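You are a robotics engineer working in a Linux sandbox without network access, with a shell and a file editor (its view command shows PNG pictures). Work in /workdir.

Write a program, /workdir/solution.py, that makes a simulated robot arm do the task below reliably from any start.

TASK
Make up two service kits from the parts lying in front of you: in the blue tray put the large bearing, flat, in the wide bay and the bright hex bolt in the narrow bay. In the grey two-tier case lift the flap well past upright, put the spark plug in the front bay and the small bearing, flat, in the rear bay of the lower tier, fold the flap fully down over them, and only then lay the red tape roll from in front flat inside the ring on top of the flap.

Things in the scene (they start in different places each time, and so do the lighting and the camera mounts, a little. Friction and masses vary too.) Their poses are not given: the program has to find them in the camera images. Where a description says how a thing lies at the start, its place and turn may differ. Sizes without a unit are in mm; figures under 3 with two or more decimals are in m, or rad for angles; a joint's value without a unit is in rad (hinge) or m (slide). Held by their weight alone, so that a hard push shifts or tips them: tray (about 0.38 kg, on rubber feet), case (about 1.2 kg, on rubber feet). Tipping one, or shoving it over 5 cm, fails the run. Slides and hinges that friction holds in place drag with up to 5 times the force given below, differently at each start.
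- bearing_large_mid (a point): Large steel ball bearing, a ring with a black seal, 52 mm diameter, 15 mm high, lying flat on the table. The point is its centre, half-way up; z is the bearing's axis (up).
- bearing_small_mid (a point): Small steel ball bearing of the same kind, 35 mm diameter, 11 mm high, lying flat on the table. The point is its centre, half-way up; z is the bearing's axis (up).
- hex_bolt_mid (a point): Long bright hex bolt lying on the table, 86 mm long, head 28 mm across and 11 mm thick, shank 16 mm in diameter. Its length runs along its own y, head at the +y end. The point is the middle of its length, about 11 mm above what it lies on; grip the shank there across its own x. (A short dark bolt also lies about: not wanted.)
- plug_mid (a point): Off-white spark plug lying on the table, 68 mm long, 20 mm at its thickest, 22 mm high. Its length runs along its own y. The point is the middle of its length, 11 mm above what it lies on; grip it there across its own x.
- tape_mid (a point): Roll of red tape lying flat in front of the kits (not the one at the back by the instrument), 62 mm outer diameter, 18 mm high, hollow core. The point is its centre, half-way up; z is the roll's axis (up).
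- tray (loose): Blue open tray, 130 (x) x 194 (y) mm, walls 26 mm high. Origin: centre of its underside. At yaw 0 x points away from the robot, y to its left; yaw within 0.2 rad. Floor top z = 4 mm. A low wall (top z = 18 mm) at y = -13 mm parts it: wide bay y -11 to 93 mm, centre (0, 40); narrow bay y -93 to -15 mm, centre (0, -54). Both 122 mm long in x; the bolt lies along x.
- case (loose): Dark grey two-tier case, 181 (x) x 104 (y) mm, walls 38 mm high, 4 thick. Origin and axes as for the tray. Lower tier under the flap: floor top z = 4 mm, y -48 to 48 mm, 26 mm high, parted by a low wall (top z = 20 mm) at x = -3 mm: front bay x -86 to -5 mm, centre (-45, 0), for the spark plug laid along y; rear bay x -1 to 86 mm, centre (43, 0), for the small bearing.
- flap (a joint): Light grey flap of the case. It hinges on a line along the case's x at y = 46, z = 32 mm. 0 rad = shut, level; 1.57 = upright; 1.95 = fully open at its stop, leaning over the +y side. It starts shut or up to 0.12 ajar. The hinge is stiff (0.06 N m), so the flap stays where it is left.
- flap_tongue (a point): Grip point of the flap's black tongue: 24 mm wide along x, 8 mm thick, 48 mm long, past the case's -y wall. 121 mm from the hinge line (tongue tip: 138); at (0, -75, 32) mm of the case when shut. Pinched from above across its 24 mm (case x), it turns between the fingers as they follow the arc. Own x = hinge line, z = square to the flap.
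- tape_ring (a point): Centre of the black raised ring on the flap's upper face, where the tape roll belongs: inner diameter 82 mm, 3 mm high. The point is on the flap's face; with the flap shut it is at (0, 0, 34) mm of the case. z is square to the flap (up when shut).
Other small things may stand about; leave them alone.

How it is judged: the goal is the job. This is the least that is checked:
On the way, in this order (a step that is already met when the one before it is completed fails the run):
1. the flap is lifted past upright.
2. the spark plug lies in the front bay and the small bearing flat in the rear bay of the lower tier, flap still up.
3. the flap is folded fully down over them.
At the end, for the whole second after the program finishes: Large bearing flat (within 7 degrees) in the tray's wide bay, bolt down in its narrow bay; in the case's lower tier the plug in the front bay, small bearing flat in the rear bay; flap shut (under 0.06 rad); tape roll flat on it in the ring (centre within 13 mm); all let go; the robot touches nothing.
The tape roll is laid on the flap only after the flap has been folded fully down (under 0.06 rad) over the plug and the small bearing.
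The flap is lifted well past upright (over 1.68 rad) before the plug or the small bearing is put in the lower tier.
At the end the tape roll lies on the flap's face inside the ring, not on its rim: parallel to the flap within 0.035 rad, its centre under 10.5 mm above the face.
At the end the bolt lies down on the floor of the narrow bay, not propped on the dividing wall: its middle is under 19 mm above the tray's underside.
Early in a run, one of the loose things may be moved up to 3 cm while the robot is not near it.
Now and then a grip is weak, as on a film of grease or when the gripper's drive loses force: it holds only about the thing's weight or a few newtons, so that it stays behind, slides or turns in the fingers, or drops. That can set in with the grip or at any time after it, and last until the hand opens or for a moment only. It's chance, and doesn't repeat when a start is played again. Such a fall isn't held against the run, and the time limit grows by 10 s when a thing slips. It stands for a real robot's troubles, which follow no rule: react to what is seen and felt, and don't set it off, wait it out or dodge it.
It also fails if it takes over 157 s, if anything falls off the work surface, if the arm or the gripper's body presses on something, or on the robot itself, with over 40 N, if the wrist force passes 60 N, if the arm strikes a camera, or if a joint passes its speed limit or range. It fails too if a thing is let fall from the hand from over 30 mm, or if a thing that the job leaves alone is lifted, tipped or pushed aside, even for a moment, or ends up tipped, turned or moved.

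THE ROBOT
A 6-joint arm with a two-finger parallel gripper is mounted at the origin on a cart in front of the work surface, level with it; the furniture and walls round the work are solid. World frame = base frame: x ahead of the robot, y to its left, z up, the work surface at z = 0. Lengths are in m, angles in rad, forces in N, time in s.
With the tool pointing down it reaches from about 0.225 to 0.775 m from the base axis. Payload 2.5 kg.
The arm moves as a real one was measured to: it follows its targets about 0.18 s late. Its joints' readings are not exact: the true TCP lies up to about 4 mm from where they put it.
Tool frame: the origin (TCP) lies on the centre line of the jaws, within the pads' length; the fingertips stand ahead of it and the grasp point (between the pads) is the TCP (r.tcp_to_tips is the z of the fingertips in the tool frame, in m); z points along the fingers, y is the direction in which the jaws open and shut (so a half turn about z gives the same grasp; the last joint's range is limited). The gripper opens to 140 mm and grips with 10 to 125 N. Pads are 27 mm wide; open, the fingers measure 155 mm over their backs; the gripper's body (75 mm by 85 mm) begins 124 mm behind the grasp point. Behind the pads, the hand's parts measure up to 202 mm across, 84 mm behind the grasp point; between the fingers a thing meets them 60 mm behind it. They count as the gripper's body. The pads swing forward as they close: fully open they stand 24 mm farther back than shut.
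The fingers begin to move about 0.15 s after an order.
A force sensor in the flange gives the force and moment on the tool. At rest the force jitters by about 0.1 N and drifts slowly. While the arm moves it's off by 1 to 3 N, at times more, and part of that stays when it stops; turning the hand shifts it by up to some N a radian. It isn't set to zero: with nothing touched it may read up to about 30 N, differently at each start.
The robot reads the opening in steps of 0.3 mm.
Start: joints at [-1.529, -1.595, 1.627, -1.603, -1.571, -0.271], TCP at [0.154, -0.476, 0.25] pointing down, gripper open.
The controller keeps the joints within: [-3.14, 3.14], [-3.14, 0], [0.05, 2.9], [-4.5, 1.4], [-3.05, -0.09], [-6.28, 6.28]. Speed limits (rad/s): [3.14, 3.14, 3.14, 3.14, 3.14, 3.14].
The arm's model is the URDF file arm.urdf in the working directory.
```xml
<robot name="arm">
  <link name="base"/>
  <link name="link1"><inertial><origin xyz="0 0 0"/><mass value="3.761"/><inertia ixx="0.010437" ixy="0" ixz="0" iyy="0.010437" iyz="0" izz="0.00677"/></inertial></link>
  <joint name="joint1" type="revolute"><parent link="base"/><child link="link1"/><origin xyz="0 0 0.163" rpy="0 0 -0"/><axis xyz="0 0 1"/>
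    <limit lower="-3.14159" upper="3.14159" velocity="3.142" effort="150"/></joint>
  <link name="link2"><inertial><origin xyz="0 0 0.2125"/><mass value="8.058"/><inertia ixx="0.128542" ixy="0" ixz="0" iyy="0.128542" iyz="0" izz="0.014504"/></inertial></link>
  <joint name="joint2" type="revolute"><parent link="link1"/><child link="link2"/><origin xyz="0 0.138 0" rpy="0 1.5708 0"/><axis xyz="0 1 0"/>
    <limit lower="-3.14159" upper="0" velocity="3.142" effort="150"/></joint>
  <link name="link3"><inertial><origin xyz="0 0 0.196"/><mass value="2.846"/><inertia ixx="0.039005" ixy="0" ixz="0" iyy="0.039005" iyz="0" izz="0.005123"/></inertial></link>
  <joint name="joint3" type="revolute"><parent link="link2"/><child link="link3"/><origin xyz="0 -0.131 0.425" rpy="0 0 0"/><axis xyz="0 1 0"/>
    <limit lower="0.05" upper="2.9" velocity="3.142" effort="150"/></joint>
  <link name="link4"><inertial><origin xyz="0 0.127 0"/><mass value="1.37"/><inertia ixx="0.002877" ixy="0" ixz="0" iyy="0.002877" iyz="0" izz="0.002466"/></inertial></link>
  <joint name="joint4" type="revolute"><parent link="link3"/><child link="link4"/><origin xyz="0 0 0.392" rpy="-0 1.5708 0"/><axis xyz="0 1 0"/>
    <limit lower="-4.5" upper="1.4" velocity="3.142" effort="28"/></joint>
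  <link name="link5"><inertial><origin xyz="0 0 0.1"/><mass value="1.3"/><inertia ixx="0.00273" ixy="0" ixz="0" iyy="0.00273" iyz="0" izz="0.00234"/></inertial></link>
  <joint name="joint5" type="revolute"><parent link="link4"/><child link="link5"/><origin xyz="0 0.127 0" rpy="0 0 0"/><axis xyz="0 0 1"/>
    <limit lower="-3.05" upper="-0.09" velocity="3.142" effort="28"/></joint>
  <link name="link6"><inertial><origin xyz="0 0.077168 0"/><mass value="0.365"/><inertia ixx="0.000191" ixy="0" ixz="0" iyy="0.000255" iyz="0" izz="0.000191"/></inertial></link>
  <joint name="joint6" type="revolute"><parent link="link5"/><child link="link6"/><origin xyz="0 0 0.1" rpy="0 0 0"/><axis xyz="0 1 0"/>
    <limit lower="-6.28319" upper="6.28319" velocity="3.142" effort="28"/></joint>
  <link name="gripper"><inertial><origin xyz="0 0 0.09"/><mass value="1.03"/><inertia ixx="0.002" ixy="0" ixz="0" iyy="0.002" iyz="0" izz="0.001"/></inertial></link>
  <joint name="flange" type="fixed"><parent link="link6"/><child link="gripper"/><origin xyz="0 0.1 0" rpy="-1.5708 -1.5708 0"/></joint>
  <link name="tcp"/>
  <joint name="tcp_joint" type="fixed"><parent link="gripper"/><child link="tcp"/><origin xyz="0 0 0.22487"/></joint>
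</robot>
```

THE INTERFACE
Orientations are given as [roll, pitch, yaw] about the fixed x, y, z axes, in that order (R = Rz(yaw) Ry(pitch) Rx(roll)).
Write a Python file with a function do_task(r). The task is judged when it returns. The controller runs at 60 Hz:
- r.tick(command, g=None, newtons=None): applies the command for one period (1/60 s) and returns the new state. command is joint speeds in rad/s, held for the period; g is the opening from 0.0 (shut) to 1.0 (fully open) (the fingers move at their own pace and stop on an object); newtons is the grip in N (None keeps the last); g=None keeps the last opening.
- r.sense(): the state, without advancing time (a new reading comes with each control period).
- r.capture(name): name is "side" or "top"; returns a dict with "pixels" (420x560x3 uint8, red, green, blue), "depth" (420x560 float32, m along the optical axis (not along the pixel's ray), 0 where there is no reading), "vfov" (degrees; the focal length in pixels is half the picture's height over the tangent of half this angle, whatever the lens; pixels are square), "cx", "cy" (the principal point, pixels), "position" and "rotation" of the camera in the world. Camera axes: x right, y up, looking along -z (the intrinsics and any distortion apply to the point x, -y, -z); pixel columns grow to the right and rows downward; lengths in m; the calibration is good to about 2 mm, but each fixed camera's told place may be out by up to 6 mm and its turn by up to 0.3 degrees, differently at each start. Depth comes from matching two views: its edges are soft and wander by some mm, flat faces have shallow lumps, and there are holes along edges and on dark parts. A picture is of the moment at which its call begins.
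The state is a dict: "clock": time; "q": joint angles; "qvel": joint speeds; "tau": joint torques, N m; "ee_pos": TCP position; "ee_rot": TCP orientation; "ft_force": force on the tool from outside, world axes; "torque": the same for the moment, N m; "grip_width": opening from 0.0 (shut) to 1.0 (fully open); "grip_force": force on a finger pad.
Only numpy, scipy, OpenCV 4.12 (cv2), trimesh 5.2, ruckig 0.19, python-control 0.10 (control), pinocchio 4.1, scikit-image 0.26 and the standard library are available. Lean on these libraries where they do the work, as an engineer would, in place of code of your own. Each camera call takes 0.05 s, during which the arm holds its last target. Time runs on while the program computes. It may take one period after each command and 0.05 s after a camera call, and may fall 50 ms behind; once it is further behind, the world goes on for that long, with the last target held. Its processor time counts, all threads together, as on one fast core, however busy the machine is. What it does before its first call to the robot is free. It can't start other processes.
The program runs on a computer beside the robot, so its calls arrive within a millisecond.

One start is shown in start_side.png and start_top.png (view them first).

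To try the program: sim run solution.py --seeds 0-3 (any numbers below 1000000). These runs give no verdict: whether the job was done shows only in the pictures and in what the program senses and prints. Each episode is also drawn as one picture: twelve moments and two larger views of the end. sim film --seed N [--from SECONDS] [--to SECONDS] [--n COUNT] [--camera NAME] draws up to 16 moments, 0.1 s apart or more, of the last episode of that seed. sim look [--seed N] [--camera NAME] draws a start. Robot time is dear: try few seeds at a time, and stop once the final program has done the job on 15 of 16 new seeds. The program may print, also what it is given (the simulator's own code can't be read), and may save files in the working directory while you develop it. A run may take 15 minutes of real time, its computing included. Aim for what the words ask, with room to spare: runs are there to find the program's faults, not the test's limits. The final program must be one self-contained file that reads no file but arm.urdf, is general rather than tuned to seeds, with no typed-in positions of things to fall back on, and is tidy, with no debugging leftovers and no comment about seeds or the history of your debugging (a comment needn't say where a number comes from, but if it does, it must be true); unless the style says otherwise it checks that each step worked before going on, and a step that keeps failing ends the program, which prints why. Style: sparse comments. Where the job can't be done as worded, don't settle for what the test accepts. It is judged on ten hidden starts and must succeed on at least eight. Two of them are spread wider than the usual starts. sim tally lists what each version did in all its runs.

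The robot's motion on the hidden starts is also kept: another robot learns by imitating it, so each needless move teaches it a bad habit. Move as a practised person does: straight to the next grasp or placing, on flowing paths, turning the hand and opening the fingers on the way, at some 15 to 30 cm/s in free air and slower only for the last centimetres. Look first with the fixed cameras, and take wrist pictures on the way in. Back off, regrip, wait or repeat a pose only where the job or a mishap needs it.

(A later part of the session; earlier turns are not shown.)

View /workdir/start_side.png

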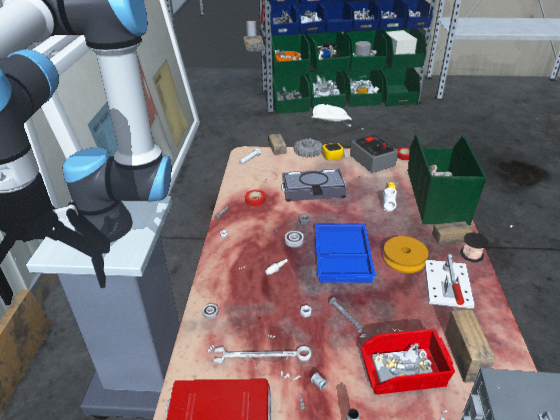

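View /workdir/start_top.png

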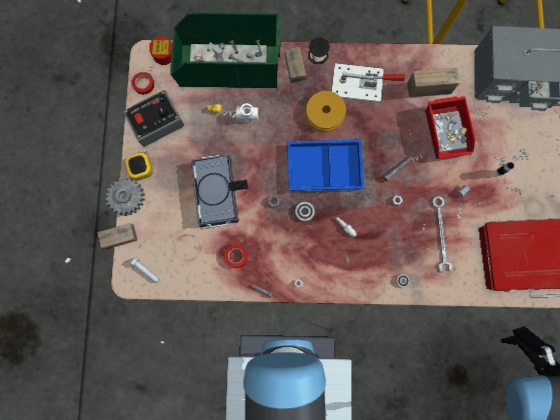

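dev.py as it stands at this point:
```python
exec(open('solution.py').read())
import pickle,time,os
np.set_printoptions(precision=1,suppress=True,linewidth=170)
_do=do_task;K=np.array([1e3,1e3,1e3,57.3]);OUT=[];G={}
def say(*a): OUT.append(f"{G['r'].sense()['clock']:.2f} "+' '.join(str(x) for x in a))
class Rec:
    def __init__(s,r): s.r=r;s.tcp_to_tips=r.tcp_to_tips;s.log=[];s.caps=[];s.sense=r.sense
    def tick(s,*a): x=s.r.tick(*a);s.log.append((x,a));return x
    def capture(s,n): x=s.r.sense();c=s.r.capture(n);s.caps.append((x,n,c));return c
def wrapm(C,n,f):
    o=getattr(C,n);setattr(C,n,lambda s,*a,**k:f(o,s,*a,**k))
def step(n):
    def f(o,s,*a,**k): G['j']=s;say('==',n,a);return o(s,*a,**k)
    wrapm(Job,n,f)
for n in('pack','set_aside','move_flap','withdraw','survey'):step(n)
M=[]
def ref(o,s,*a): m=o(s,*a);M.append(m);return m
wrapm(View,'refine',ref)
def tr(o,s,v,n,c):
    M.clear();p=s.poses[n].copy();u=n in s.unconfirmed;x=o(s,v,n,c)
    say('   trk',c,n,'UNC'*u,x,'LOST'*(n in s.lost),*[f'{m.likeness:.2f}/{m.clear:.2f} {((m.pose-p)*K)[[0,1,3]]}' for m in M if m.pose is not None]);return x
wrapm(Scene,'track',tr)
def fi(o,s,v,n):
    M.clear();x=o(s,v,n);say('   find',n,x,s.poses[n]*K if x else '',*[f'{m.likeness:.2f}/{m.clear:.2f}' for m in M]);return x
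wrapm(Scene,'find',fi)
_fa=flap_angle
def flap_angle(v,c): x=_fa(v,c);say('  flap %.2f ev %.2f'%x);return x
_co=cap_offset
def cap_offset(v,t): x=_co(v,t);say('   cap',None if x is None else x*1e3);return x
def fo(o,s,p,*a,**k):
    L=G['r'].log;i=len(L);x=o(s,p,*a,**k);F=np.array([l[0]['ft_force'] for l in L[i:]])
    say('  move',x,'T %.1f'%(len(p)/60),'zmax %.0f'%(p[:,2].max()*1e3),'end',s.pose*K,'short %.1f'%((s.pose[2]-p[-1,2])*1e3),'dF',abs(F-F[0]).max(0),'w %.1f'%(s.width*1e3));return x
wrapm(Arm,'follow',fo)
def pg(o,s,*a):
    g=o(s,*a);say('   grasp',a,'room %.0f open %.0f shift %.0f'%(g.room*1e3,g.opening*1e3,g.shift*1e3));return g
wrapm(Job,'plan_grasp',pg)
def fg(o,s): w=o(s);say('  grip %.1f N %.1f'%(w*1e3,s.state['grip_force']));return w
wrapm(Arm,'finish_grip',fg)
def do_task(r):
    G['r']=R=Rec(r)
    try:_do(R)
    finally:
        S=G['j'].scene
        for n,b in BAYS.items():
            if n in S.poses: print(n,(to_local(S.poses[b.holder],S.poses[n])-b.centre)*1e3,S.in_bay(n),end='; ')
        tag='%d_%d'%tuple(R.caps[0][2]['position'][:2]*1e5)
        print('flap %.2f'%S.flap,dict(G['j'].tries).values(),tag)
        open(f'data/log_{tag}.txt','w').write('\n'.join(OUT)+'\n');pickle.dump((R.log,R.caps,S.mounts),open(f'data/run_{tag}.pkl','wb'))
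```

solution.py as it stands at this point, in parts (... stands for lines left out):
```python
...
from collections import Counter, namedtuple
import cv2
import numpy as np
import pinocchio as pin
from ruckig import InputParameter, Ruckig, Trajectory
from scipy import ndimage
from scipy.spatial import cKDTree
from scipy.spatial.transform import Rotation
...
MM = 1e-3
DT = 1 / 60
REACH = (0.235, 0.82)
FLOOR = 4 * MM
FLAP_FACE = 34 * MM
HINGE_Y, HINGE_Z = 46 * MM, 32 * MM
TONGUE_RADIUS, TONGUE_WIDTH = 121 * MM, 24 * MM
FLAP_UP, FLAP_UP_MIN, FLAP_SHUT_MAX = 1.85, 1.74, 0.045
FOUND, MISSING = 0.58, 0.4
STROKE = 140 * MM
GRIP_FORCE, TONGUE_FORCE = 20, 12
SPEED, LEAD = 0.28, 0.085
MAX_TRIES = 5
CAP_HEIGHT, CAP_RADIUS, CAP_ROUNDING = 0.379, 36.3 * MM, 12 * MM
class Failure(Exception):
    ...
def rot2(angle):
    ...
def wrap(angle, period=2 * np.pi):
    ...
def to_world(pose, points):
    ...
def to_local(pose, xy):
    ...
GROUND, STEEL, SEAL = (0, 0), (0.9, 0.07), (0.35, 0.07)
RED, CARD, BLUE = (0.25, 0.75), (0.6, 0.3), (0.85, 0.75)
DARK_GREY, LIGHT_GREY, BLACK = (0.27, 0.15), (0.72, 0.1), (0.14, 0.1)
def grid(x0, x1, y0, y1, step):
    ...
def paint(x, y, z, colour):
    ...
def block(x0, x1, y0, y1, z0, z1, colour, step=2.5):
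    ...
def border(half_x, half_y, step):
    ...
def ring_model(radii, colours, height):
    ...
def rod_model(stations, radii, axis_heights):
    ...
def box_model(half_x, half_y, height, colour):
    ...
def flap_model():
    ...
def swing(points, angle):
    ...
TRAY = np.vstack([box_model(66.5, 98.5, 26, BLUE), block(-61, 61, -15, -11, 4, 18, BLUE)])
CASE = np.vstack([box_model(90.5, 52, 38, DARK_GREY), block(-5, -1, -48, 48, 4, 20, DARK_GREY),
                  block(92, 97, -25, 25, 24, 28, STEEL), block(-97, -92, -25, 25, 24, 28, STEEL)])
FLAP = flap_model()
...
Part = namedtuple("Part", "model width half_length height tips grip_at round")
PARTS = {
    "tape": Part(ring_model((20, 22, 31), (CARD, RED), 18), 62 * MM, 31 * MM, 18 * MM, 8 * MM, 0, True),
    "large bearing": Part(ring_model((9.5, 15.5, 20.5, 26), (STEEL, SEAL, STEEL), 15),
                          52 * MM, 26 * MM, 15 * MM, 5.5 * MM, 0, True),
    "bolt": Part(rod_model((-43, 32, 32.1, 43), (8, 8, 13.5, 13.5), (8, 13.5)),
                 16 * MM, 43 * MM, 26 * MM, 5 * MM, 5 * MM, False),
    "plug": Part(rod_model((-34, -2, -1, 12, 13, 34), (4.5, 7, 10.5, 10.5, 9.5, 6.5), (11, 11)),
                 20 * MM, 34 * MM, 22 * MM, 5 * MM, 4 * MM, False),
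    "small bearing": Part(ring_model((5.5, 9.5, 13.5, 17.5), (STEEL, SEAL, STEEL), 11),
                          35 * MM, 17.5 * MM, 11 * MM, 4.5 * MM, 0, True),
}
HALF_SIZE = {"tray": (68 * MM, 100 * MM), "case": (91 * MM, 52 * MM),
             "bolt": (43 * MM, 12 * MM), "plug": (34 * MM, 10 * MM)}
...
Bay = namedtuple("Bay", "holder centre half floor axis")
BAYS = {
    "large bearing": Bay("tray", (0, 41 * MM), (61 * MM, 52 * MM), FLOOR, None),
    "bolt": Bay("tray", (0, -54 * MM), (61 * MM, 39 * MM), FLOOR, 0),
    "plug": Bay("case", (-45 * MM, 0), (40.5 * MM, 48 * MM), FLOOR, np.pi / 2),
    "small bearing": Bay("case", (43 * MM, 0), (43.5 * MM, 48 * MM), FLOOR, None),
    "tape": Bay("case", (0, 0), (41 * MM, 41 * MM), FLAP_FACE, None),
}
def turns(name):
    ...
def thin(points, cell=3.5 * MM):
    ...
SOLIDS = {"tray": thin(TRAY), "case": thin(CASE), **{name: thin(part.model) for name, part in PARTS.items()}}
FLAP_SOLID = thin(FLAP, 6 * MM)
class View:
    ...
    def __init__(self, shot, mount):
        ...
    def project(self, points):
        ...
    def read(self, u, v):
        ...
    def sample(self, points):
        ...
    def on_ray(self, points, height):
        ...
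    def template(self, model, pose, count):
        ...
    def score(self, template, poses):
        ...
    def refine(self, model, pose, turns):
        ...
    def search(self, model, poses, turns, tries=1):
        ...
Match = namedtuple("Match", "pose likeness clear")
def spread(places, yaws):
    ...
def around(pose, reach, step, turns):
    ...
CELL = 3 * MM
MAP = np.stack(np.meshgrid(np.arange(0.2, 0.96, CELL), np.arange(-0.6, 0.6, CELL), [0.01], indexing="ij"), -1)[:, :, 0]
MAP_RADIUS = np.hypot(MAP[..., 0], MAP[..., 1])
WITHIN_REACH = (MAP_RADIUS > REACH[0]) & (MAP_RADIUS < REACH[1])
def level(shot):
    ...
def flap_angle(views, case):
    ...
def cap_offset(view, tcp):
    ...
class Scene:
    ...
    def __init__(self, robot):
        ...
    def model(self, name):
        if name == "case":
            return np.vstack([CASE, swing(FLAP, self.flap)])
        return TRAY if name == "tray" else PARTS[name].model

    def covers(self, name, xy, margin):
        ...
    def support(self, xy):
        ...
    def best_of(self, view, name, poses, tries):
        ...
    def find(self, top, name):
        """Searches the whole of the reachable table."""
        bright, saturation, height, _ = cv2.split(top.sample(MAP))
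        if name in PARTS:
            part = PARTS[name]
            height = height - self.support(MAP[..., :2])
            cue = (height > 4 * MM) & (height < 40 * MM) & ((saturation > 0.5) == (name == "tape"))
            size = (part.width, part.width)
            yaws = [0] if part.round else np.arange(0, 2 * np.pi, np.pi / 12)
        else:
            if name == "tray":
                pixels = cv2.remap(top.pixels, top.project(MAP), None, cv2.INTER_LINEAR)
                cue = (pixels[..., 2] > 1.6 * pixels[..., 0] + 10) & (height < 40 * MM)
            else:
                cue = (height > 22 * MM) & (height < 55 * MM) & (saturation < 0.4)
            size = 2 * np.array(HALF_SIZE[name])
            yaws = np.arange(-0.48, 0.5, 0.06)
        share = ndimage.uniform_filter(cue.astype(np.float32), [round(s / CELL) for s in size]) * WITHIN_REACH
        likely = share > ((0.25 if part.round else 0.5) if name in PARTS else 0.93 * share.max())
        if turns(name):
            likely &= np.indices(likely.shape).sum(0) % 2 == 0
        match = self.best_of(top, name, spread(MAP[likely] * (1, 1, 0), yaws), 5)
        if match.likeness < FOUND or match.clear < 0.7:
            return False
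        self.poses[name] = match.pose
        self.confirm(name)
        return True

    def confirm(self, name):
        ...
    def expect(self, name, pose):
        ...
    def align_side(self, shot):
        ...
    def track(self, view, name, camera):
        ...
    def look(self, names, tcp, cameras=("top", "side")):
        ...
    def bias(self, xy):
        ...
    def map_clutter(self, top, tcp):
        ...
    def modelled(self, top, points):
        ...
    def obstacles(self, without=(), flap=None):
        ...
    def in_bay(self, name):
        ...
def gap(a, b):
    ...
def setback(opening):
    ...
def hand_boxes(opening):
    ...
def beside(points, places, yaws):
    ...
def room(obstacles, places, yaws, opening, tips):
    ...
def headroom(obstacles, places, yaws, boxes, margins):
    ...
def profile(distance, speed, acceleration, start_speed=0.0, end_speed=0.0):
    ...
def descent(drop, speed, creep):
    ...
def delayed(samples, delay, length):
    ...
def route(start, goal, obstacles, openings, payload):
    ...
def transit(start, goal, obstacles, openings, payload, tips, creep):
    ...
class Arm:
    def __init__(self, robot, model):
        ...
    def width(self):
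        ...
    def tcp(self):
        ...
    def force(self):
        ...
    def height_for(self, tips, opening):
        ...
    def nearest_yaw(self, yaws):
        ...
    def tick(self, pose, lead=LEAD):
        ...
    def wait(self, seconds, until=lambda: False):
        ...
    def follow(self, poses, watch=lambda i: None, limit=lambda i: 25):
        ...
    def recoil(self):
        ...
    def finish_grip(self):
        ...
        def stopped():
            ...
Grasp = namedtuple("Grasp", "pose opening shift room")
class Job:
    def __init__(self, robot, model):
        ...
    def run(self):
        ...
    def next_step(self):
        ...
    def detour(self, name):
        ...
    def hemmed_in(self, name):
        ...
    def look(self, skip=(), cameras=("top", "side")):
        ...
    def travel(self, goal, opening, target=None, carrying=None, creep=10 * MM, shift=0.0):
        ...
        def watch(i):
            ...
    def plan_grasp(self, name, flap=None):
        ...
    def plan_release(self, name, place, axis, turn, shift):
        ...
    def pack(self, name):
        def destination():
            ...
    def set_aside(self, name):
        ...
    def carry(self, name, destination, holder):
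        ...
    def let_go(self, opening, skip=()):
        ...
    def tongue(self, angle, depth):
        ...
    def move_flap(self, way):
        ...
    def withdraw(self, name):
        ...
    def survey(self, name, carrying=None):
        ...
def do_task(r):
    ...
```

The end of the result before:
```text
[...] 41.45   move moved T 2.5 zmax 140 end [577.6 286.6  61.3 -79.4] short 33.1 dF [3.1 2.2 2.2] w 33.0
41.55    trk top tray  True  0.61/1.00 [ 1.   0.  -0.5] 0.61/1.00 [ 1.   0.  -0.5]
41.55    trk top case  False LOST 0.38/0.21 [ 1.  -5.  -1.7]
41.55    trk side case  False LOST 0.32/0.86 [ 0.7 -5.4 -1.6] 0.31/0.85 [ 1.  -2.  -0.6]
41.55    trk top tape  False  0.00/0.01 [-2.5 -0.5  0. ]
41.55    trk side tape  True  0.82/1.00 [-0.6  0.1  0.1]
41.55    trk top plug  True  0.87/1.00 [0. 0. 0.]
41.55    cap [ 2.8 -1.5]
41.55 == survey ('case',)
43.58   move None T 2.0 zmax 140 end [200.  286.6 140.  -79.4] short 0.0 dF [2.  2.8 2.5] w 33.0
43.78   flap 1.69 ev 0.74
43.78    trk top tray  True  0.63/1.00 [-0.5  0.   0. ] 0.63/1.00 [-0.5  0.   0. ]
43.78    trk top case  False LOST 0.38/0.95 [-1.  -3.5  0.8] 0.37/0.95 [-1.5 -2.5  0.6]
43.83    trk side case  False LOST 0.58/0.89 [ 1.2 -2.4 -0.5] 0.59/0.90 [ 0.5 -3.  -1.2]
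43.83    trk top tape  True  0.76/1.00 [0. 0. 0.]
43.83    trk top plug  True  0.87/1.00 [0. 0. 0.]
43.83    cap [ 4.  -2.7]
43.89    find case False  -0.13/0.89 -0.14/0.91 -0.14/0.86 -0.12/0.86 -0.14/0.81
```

```bash
cd /workdir; rm data/run_* data/log_*; python3 - <<'E'
s=open('dev.py').read()
s=s.replace("pickle.dump((R.log,R.caps,S.mounts),open(f'data/run_{tag}.pkl','wb'))","""pickle.dump((R.log,S.mounts),open(f'data/run_{tag}.pkl','wb'))
        os.makedirs(f'/workdir/data/caps_{tag}',exist_ok=True)
        for x,n,c in R.caps: pickle.dump((x,n,c),open(f"/workdir/data/caps_{tag}/{x['clock']:06.2f}_{n}.pkl",'wb'))""")
open('dev.py','w').write(s)
s=open('solution.py').read()
s=s.replace('''            return np.vstack([CASE, swing(FLAP, self.flap)])
''','''            return np.vstack([CASE, swing(FLAP, self.flap)]) if self.flap < 0.3 else CASE
''')
s=s.replace('''cue = (height > 22 * MM) & (height < 55 * MM) & (saturation < 0.4)''','''cue = (saturation < 0.3) & (height < 55 * MM) & ((height > 22 * MM) | (bright < 0.35))''')
open('solution.py','w').write(s)
E
df -h . | tail -1; sim run dev.py --seeds 1; sed -n '/move_flap/,$p' data/log_*
```

```text
/dev/vda        252G  2.8G   79G   4% /
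seed 1: ran (49.87 s, 1.1 s of it while the program computed)
  peaks (forces smoothed over 0.04 s; joint_speed as a share of its limit): {'wrist_N': 17.87, 'joint_speed': 0.5}
  printed:
    large bearing [-0.5  0. ] True; bolt [ 0. -0.] True; plug [ 1.4 -1.4] True; small bearing [ 2.2 -4.4] True; tape [0. 0.] True; flap 0.01 dict_values([1, 1, 1, 1, 1, 3, 1, 1, 1]) 30104_4205
seed 1 drawn, picture: /workdir/pics/film_31_1.png
1 run
13.60 == move_flap ('up',)
15.67    trk side case  True  0.63/0.66 [ 1.   0.6 -2.7] 0.62/0.68 [ 0.  0. -4.]
15.67    trk side bolt UNC True  0.88/1.00 [ 0.5 -1.5 -0.5]
16.57   move None T 2.9 zmax 82 end [553.6 200.9  37.  -79.1] short 0.0 dF [10.8  6.2  2.5] w 46.0
16.87   grip 23.4 N 16.2
18.63   move False T 1.8 zmax 157 end [524.5 352.4 152.1 -79.1] short 0.0 dF [ 6.2  7.9 15.4] w 23.4
18.75   flap 1.79 ev 0.69
18.75    trk top tray  True  0.63/1.00 [0. 0. 0.] 0.63/1.00 [0. 0. 0.]
18.75    trk top case  False  0.68/0.02 [0.  0.  2.2]
18.75    trk side case  True  0.64/0.99 [-2.5  0.6 -0.2] 0.63/0.99 [-1.5  0.   0. ]
18.75    trk top tape  True  0.76/1.00 [0. 0. 0.]
18.75    trk top plug  True  0.88/1.00 [ 0.  -1.  -0.7]
18.75    trk top small bearing  True  0.76/1.00 [0.  0.5 0. ]
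18.75    cap [ 3.5 -2.2]
18.88 == pack ('small bearing',)
18.88    grasp ('small bearing',) room 12 open 59 shift 0
20.73    trk side small bearing  True  0.77/1.00 [-0.   0.1  0.1]
21.57   move None T 2.6 zmax 211 end [486.   44.5  22.7 -79.1] short 0.0 dF [2.  3.2 2.8] w 58.9
21.68    trk top tray  True  0.64/1.00 [-0.5  0.   0.3] 0.64/1.00 [-0.5  0.   0.3]
21.68    trk top case  True  0.64/0.88 [-2.   0.5  0.6] 0.64/0.88 [-2.   0.5  0.6]
21.68    trk top tape  False  0.70/0.50 [ 0. -2.  0.]
21.68    trk side tape  True  0.82/0.70 [-2.2 -0.4  0.1]
21.68    trk top plug  True  0.88/1.00 [-0.5  0.   0.7]
21.68    cap [ 4. -2.]
21.88   grip 33.0 N 19.4
23.50    trk side case  True  0.67/0.91 [-2.5  0.6 -0.2] 0.65/0.91 [-1.5  0.   0. ]
24.30   move None T 2.4 zmax 88 end [581.7 282.6  28.2 -79.1] short 0.0 dF [1.9 3.3 5.6] w 33.0
24.42    trk top tray  True  0.60/1.00 [-0.5  0.   0.5] 0.60/1.00 [-0.5  0.   0.5]
24.42    trk top case  False  0.62/0.28 [-1.   2.   0.6]
24.42    trk side case  True  0.61/0.93 [-1.5 -0.4 -0.7] 0.59/0.92 [-1.  -0.5 -0.6]
24.42    trk top tape  False  0.00/0.02 [ 5.  -2.5  0. ]
24.42    trk side tape  True  0.82/1.00 [-0.7 -0.4  0.1]
24.42    trk top plug  True  0.87/1.00 [ 0.5  0.  -0.7]
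24.42    cap [ 3.6 -1.9]
24.52 == pack ('plug',)
24.52    grasp ('plug',) room 12 open 44 shift 4
26.77    trk side plug  True  0.85/1.00 [ 0.3 -2.   2.1]
26.77    trk side small bearing UNC False  0.58/0.40 [-0.5  0.5  0. ]
27.60   move None T 3.0 zmax 83 end [ 486.8 -159.1   23.9    9. ] short 0.0 dF [ 6.1 10.4  2.8] w 43.9
27.72    trk top tray  True  0.61/0.96 [ 0.5  0.5 -0.3] 0.61/0.96 [ 0.5  0.5 -0.3]
27.72    trk top case  True  0.62/0.89 [-1.5  0.5  0.8] 0.62/0.89 [-1.5  0.5  0.8]
27.72    trk top tape  True  0.76/1.00 [0. 0. 0.]
27.72    trk top small bearing UNC True  0.72/1.00 [ 0.5 -0.5  0. ]
27.72    cap [ 4.3 -2.8]
27.93   grip 17.0 N 21.6
30.17    trk side case  True  0.62/0.92 [-2.5  1.6  0.4] 0.60/0.91 [-1.5  0.5  0.6]
30.37   move moved T 3.1 zmax 88 end [496.  259.9  83.1 -78.7] short 53.7 dF [ 2.9 11.   3.2] w 17.0
30.47    trk top tray  True  0.60/1.00 [ 0.  -0.5  0. ] 0.60/1.00 [ 0.  -0.5  0. ]
30.47    trk top case  False  0.69/0.23 [ 0.5 -3.  -0.6]
30.47    trk side case  True  0.66/0.94 [ 0.5 -3.4  0.7]
30.47    trk top tape  False  0.00/0.00 [0. 0. 0.]
30.47    trk side tape  True  0.82/1.00 [-0.7 -0.4  0.1]
30.47    cap [ 3.9 -1.8]
30.53    trk side case  True  0.66/0.95 [ 0.5 -4.4  0.7] 0.65/0.94 [ 1.  -3.5  0.6]
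31.57   move None T 1.1 zmax 84 end [493.7 265.4  29.4 -78.3] short 0.0 dF [1.6 1.8 2.6] w 17.0
31.68    trk top tray  True  0.61/1.00 [0. 0. 0.] 0.61/1.00 [0. 0. 0.]
31.68    trk top case  False  0.69/0.29 [ 0.5 -2.5 -1.1]
31.68    trk side case  True  0.59/0.93 [ 1.5 -5.4 -0.2] 0.58/0.93 [ 1.5 -4.5  0.3]
31.68    trk top tape  False  0.00/0.00 [0. 0. 0.]
31.68    trk side tape  True  0.80/1.00 [-0.7 -0.4  0.1]
31.68    cap [ 2.9 -1.5]
31.78 == move_flap ('down',)
32.90    trk side case  True  0.66/1.00 [ 0.5 -4.4 -0.2]
32.90    trk side plug UNC False  0.53/0.95 [ 2. -3.  0.] 0.56/0.96 [ 2.  -5.  -1.3]
33.87   move None T 2.0 zmax 210 end [522.3 349.3 153.9 -78.3] short 0.0 dF [2.2 1.9 3.3] w 46.0
33.87 == survey ('plug',)
35.95   move None T 2.1 zmax 211 end [200.  349.3 140.  -78.3] short 0.0 dF [2.9 2.3 2.3] w 46.0
36.17   flap 1.71 ev 0.80
36.17    trk top tray  True  0.61/1.00 [ 0.   0.5 -0.3] 0.61/1.00 [ 0.   0.5 -0.3]
36.17    trk top case  False  0.56/0.89 [ 0.5 -3.5 -0.8] 0.56/0.89 [ 1.  -3.5 -0.6]
36.23    trk side case  True  0.65/0.98 [ 0.5 -4.9 -0.5] 0.63/0.98 [ 0.5 -4.  -0.3]
36.23    trk top tape  True  0.75/1.00 [0.  0.5 0. ]
36.23    trk top plug UNC True  0.85/1.00 [ 1.5 -1.5 -0.7]
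36.23    cap [ 3.6 -2.3]
36.42    find plug True [494.5 267.5   4.  280.5] 0.84/1.00 0.68/1.00 0.61/1.00 0.71/1.00 0.55/1.00
36.42 == move_flap ('down',)
37.92    trk side case  True  0.65/1.00 [ 0.5 -4.4 -0.2] 0.66/1.00 [ 1.  -4.5 -2. ]
38.88   move None T 2.4 zmax 213 end [524.3 340.  155.6 -78.3] short 0.0 dF [2.6 2.4 2.4] w 46.0
39.20   grip 23.4 N 16.4
41.08   move False T 1.9 zmax 157 end [552.2 205.1  33.3 -78.3] short 0.0 dF [ 4.  10.4  7.2] w 23.4
41.20   flap 0.07 ev 0.22
41.20    trk top tray  True  0.61/1.00 [ 0.  -1.   0.3] 0.61/1.00 [ 0.  -1.   0.3]
41.20    trk top case  False  0.51/0.25 [-1.  -1.   0.3]
41.20    trk side case  False  0.57/0.61 [ 0.  -2.4 -0.7] 0.54/0.62 [ 0.  -0.5 -2.3]
41.20    trk top tape  False  0.85/0.14 [ 2.  -1.5  0. ]
41.25    trk side tape  True  0.80/1.00 [-1.2 -0.9  0.1]
41.25    cap [ 4.8 -2. ]
41.33 == move_flap ('down',)
41.40    trk side case  True  0.60/0.60 [ 0.  -2.4 -1.9] 0.60/0.60 [ 1.  -5.  -2.8]
41.78   move None T 0.4 zmax 44 end [552.2 205.4  44.2 -78.3] short 0.0 dF [1.  1.1 1.9] w 46.0
42.08   grip 23.4 N 16.0
42.68   move contact T 0.6 zmax 44 end [552.3 204.9  36.2 -78.3] short 2.9 dF [ 8.1  2.5 21. ] w 23.4
42.80   flap 0.01 ev 0.27
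42.80    trk top tray  True  0.61/1.00 [0.5 1.  0. ] 0.61/1.00 [0.5 1.  0. ]
42.80    trk top case  False  0.55/0.23 [-1.  -1.5 -0.3]
42.80    trk side case  True  0.61/0.62 [ 0.  -1.9 -2.4] 0.57/0.63 [ 0.5 -2.5 -3.2]
42.80    trk top tape  False  0.82/0.13 [ 2.5 -2.   0. ]
42.80    trk side tape  True  0.79/1.00 [-1.2 -0.9  0.1]
42.80    cap [ 4.6 -1.8]
42.93 == pack ('tape',)
42.93    grasp ('tape',) room 12 open 86 shift 0
44.02    trk side tape  True  0.82/1.00 [-1.2 -0.9  0.1]
44.85   move None T 1.9 zmax 82 end [475.5 121.   23.5 -78.3] short 0.0 dF [2.1 1.7 2.5] w 86.1
44.97    trk top tray  True  0.59/1.00 [-0.5 -1.   0. ] 0.59/1.00 [-0.5 -1.   0. ]
44.97    trk top case  True  0.73/0.95 [ 0.  -1.  -0.3]
44.97    cap [ 4.2 -2.4]
45.17   grip 60.2 N 19.7
46.48    trk side case  True  0.69/0.83 [ 0.  -1.4 -0.2]
47.27   move None T 2.0 zmax 91 end [537.  277.5  59.  -78.3] short 0.0 dF [2.1 3.1 5.9] w 59.9
47.38    trk top tray  True  0.61/1.00 [0. 1. 0.] 0.61/1.00 [0. 1. 0.]
47.38    trk top case  False  0.76/0.15 [ 0.   0.  -0.3]
47.38    trk side case  True  0.63/0.82 [-0.5 -1.9 -1.3] 0.61/0.81 [-1.   0.  -0.8]
47.38    cap [ 3.5 -2.3]
47.47 == withdraw ('tape',)
48.33   move None T 0.9 zmax 159 end [537.  277.5 159.  -78.3] short 0.0 dF [2.3 1.5 1.8] w 73.9
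48.43    trk top tray  True  0.60/1.00 [ 0.  -0.5  0. ] 0.60/1.00 [ 0.  -0.5  0. ]
48.43    trk top case  False  0.75/0.18 [-1.  -1.   0.6]
48.43    trk side case  True  0.65/0.88 [ 0.  -1.4 -1.6] 0.62/0.86 [-0.5 -1.5  0. ]
48.43    trk top tape UNC False  0.00/0.00 [0. 0. 0.]
48.43    trk side tape UNC True  0.81/0.95 [0. 1. 0.]
48.43    cap [ 3.1 -2.2]
```

View /workdir/pics/film_31_1.png

```bash
cd /workdir; cat > t7.py <<'E'
from solution import *
import glob,pickle,sys
np.set_printoptions(precision=1,suppress=True,linewidth=170)
tag='30104_4205';log,mounts=pickle.load(open(f'data/run_{tag}.pkl','rb'))
for a,b in((16.4,18.9),(38.8,41.3),(41.8,42.8)):
  L=[l[0] for l in log if a<l[0]['clock']<b]
  for x in L[::4]: print('%.2f'%x['clock'],x['ee_pos']*1e3,x['ft_force']-L[0]['ft_force'],'%.1f %.1f'%(x['grip_width']*140,x['grip_force']))
ims=[]
for t,n in((3.3,'top'),(21.6,'top'),(36.1,'top'),(45,'top'),(21.6,'side'),(32.9,'side'),(41.1,'side'),(48.4,'side')):
    f=min(glob.glob(f'data/caps_{tag}/*{n}.pkl'),key=lambda f:abs(float(f.split('/')[-1][:6])-t));x,_,c=pickle.load(open(f,'rb'));v=View(c,mounts[n])
    u,w=v.project(np.array([.54,.28,.04])).astype(int);ims.append(cv2.resize(c['pixels'][w-52:w+52,u-52:u+52,::-1],None,fx=4,fy=4,interpolation=2))
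cv2.imwrite('pics/a.png',np.vstack([np.hstack(ims[:4]),np.hstack(ims[4:])]))
E
python3 t7.py
```

View /workdir/pics/a.png

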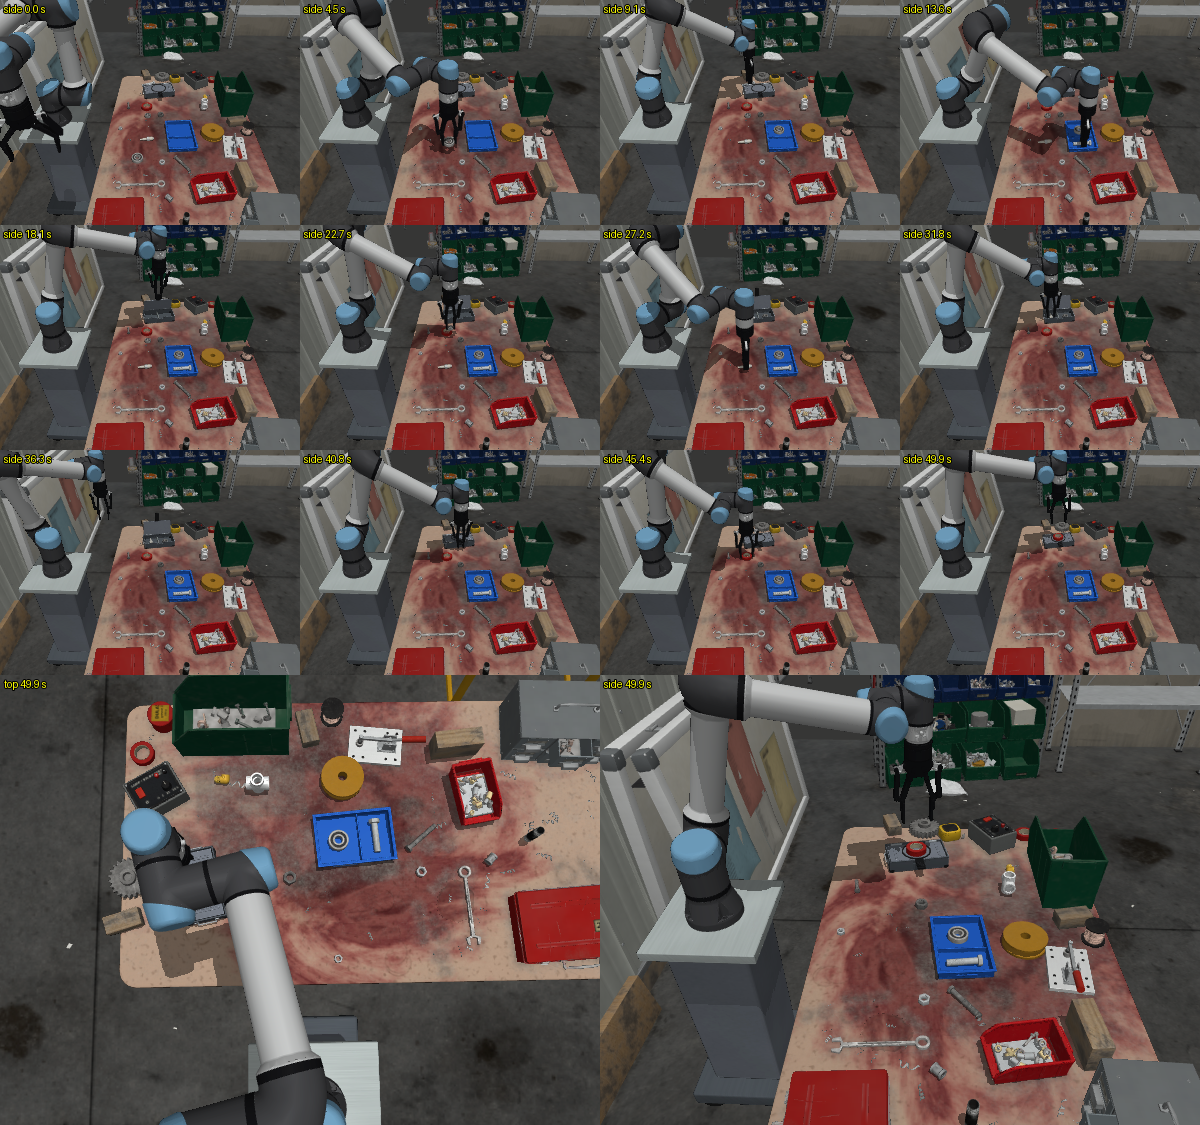

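```text
16.42 [557.4 198.2  39.6] [0. 0. 0.] 46.0 0.0
16.48 [557.3 198.2  38. ] [-0.4 -0.3 -0.4] 46.0 0.0
16.55 [557.3 198.2  37.2] [-0.6  0.6 -0.2] 46.0 0.0
16.62 [557.4 198.2  37. ] [-0.1  0.7  0.4] 46.0 0.0
16.68 [557.4 198.2  36.9] [-0.2  0.4  0.3] 46.0 0.0
16.75 [557.4 198.2  37. ] [-0.6  0.5  0.6] 40.1 0.0
16.82 [557.4 198.2  37. ] [ 8.5  1.9 -1.5] 23.6 5.4
16.88 [557.5 198.2  37.1] [1.  0.7 0.4] 23.4 16.2
16.95 [557.5 198.2  37.1] [0.6 0.8 0.3] 23.4 16.2
17.02 [557.4 198.2  37.2] [ 2.   1.2 -2.5] 23.4 16.0
17.08 [557.4 198.3  38.2] [ 2.7  1.1 -4.2] 23.4 15.9
17.15 [557.3 198.4  40.9] [ 3.1  2.4 -4.7] 23.4 15.8
17.22 [557.2 198.7  45.7] [ 2.4  1.4 -5.4] 23.4 15.8
17.28 [557.1 199.5  52.7] [ 2.7  0.3 -5. ] 23.4 15.7
17.35 [556.8 201.2  61.7] [ 1.6 -0.2 -6. ] 23.4 15.7
17.42 [556.3 203.9  72.2] [ 0.  -0.7 -5. ] 23.4 15.6
17.48 [555.5 207.9  83.1] [ 0.  -1.3 -4.6] 23.4 15.6
17.55 [554.6 213.   93.8] [-0.4 -0.9 -4.8] 23.4 15.6
17.62 [553.5 219.1 104. ] [-1.6 -1.8 -4.1] 23.4 15.5
17.68 [552.1 226.2 113.6] [-1.6 -3.1 -3.2] 23.4 15.5
17.75 [550.6 234.2 122.3] [-0.9 -3.  -1.9] 23.4 15.6
17.82 [549.  242.9 130.3] [-0.4 -3.9 -3.1] 23.4 15.6
17.88 [547.2 252.4 137.3] [ 0.4 -4.1 -0.1] 23.4 15.8
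17.95 [545.3 262.6 143.3] [-0.6 -4.8 -0.4] 23.4 16.0
18.02 [543.4 273.2 148.4] [-1.1 -5.4  2.4] 23.4 16.2
18.08 [541.3 284.3 152.4] [-0.8 -6.3  4.7] 23.4 16.6
18.15 [539.1 295.7 155.2] [-2.5 -6.2  7.4] 23.4 17.1
18.22 [536.9 307.4 156.8] [-3.5 -6.4 10.2] 23.4 17.6
18.28 [534.7 318.7 157.4] [-4.  -4.8 12.1] 23.4 18.1
18.35 [532.7 328.9 157. ] [-4.1 -3.7 13.1] 23.4 18.6
18.42 [531.1 337.2 156.1] [-4.7 -3.6 13.7] 23.4 19.0
18.48 [529.9 343.3 154.9] [-4.6 -2.4 15. ] 23.4 19.4
18.55 [529.1 347.2 154.1] [-4.4 -2.  15.1] 23.4 19.6
18.62 [528.7 349.1 153.6] [-3.6 -1.6 14.7] 23.4 19.7
18.83 [528.4 349.9 152.7] [-0.2 -0.1  0. ] 33.3 0.0
38.82 [527.7 337.9 156.4] [0. 0. 0.] 46.0 0.0
38.88 [527.7 337.9 155.7] [ 0.   0.  -0.5] 46.0 0.0
38.95 [527.7 337.9 155.6] [-0.   0.1 -0.2] 46.0 0.0
39.02 [527.8 337.9 155.6] [-0.1  0.  -0.4] 46.0 0.0
39.08 [527.8 337.9 155.6] [-0.2  0.  -0.8] 36.1 0.0
39.15 [528.2 338.1 155.9] [-6.2  0.5  1. ] 23.4 16.4
39.22 [527.9 338.1 155.9] [-0.1  1.5  2.1] 23.4 16.4
39.28 [527.9 338.1 155.9] [0.1 1.5 1.9] 23.4 16.4
39.35 [528.  337.8 155.9] [0.3 3.6 1.1] 23.4 16.3
39.42 [528.3 336.  156.2] [-0.4  5.2  0.5] 23.4 16.3
39.48 [529.3 331.1 156.6] [-0.   6.2  0.5] 23.4 16.3
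39.55 [531.1 322.8 156.9] [-0.6  4.7  2.3] 23.4 16.4
39.62 [533.4 312.2 156.5] [-0.7  2.9  3. ] 23.4 16.6
39.68 [535.9 300.6 155. ] [-1.7  3.   4.1] 23.4 16.7
39.75 [538.4 289.1 152.3] [-1.6  2.8  5.4] 23.4 17.0
39.82 [540.7 277.9 148.5] [-3.1  1.7  6.5] 23.4 17.2
39.88 [543.  267.1 143.5] [-2.9 -0.2  6.8] 23.4 17.5
39.95 [545.2 256.8 137.5] [-1.8 -1.9  7.2] 23.4 17.7
40.02 [547.3 247.1 130.5] [-1.9 -2.2  6.5] 23.4 18.0
40.08 [549.2 238.2 122.5] [-2.5 -4.3  7.5] 23.4 18.2
40.15 [550.9 230.1 113.6] [-1.3 -3.1  8.1] 23.4 18.4
40.22 [552.5 222.9 104. ] [-0.9 -3.4  7.9] 23.4 18.5
40.28 [553.8 216.7  93.6] [ 0.4 -5.2  8.2] 23.4 18.7
40.35 [554.9 211.4  82.8] [ 0.3 -8.   8.5] 23.4 18.8
40.42 [555.8 207.4  71.7] [ 2.2 -8.1  7. ] 23.4 18.9
40.48 [556.3 204.7  61.6] [ 2.6 -6.7  4.3] 23.4 18.9
40.55 [556.4 203.5  54. ] [ 3.2 -6.7  3.6] 23.4 18.9
40.62 [556.4 202.9  49.2] [ 3.4 -5.8  3.6] 23.4 18.8
40.68 [556.5 202.6  46. ] [ 2.6 -6.4  4. ] 23.4 18.8
40.75 [556.5 202.4  43.3] [ 2.5 -6.   3.7] 23.4 18.8
40.82 [556.5 202.3  40.6] [ 2.8 -5.9  4.3] 23.4 18.8
40.88 [556.5 202.2  38.1] [ 2.3 -5.3  4.4] 23.4 18.8
40.95 [556.5 202.2  36. ] [ 2.7 -6.7  4.2] 23.4 18.8
41.02 [556.5 202.2  34.7] [ 2.6 -5.3  3.8] 23.4 18.8
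41.08 [556.4 202.3  34. ] [ 3.1 -5.9  3.5] 23.4 18.8
41.82 [556.1 203.4  44.1] [0. 0. 0.] 46.0 0.0
41.88 [556.1 203.3  44.3] [ 0.3 -0.2 -0.7] 46.0 0.0
41.95 [556.1 203.3  44.3] [ 0.2  0.3 -1. ] 43.7 0.0
42.02 [556.  203.3  44.2] [ 0.   0.4 -1. ] 27.9 0.0
42.08 [556.2 203.4  44.3] [ 1.9  0.6 -1. ] 23.4 16.0
42.15 [556.2 203.4  44.3] [ 1.8  0.8 -0.6] 23.4 16.0
42.22 [556.2 203.4  44.2] [1.1 0.7 0.6] 23.4 16.1
42.28 [556.3 203.3  43.8] [ 0.7 -0.   2. ] 23.4 16.2
42.35 [556.3 203.2  42.6] [ 0.1 -0.2  3.4] 23.4 16.3
42.42 [556.4 203.1  40.6] [-0.6 -0.2  2.7] 23.4 16.3
42.48 [556.4 203.   38.3] [ 0.1 -0.4  2.6] 23.4 16.3
42.55 [556.4 203.   36.1] [ 1.  -0.1  2.4] 23.4 16.3
42.62 [556.6 203.   35. ] [-6.2 -1.8 19.7] 23.4 17.9
42.68 [556.4 203.   35.5] [-2.  -0.4  6.9] 23.4 16.8
```

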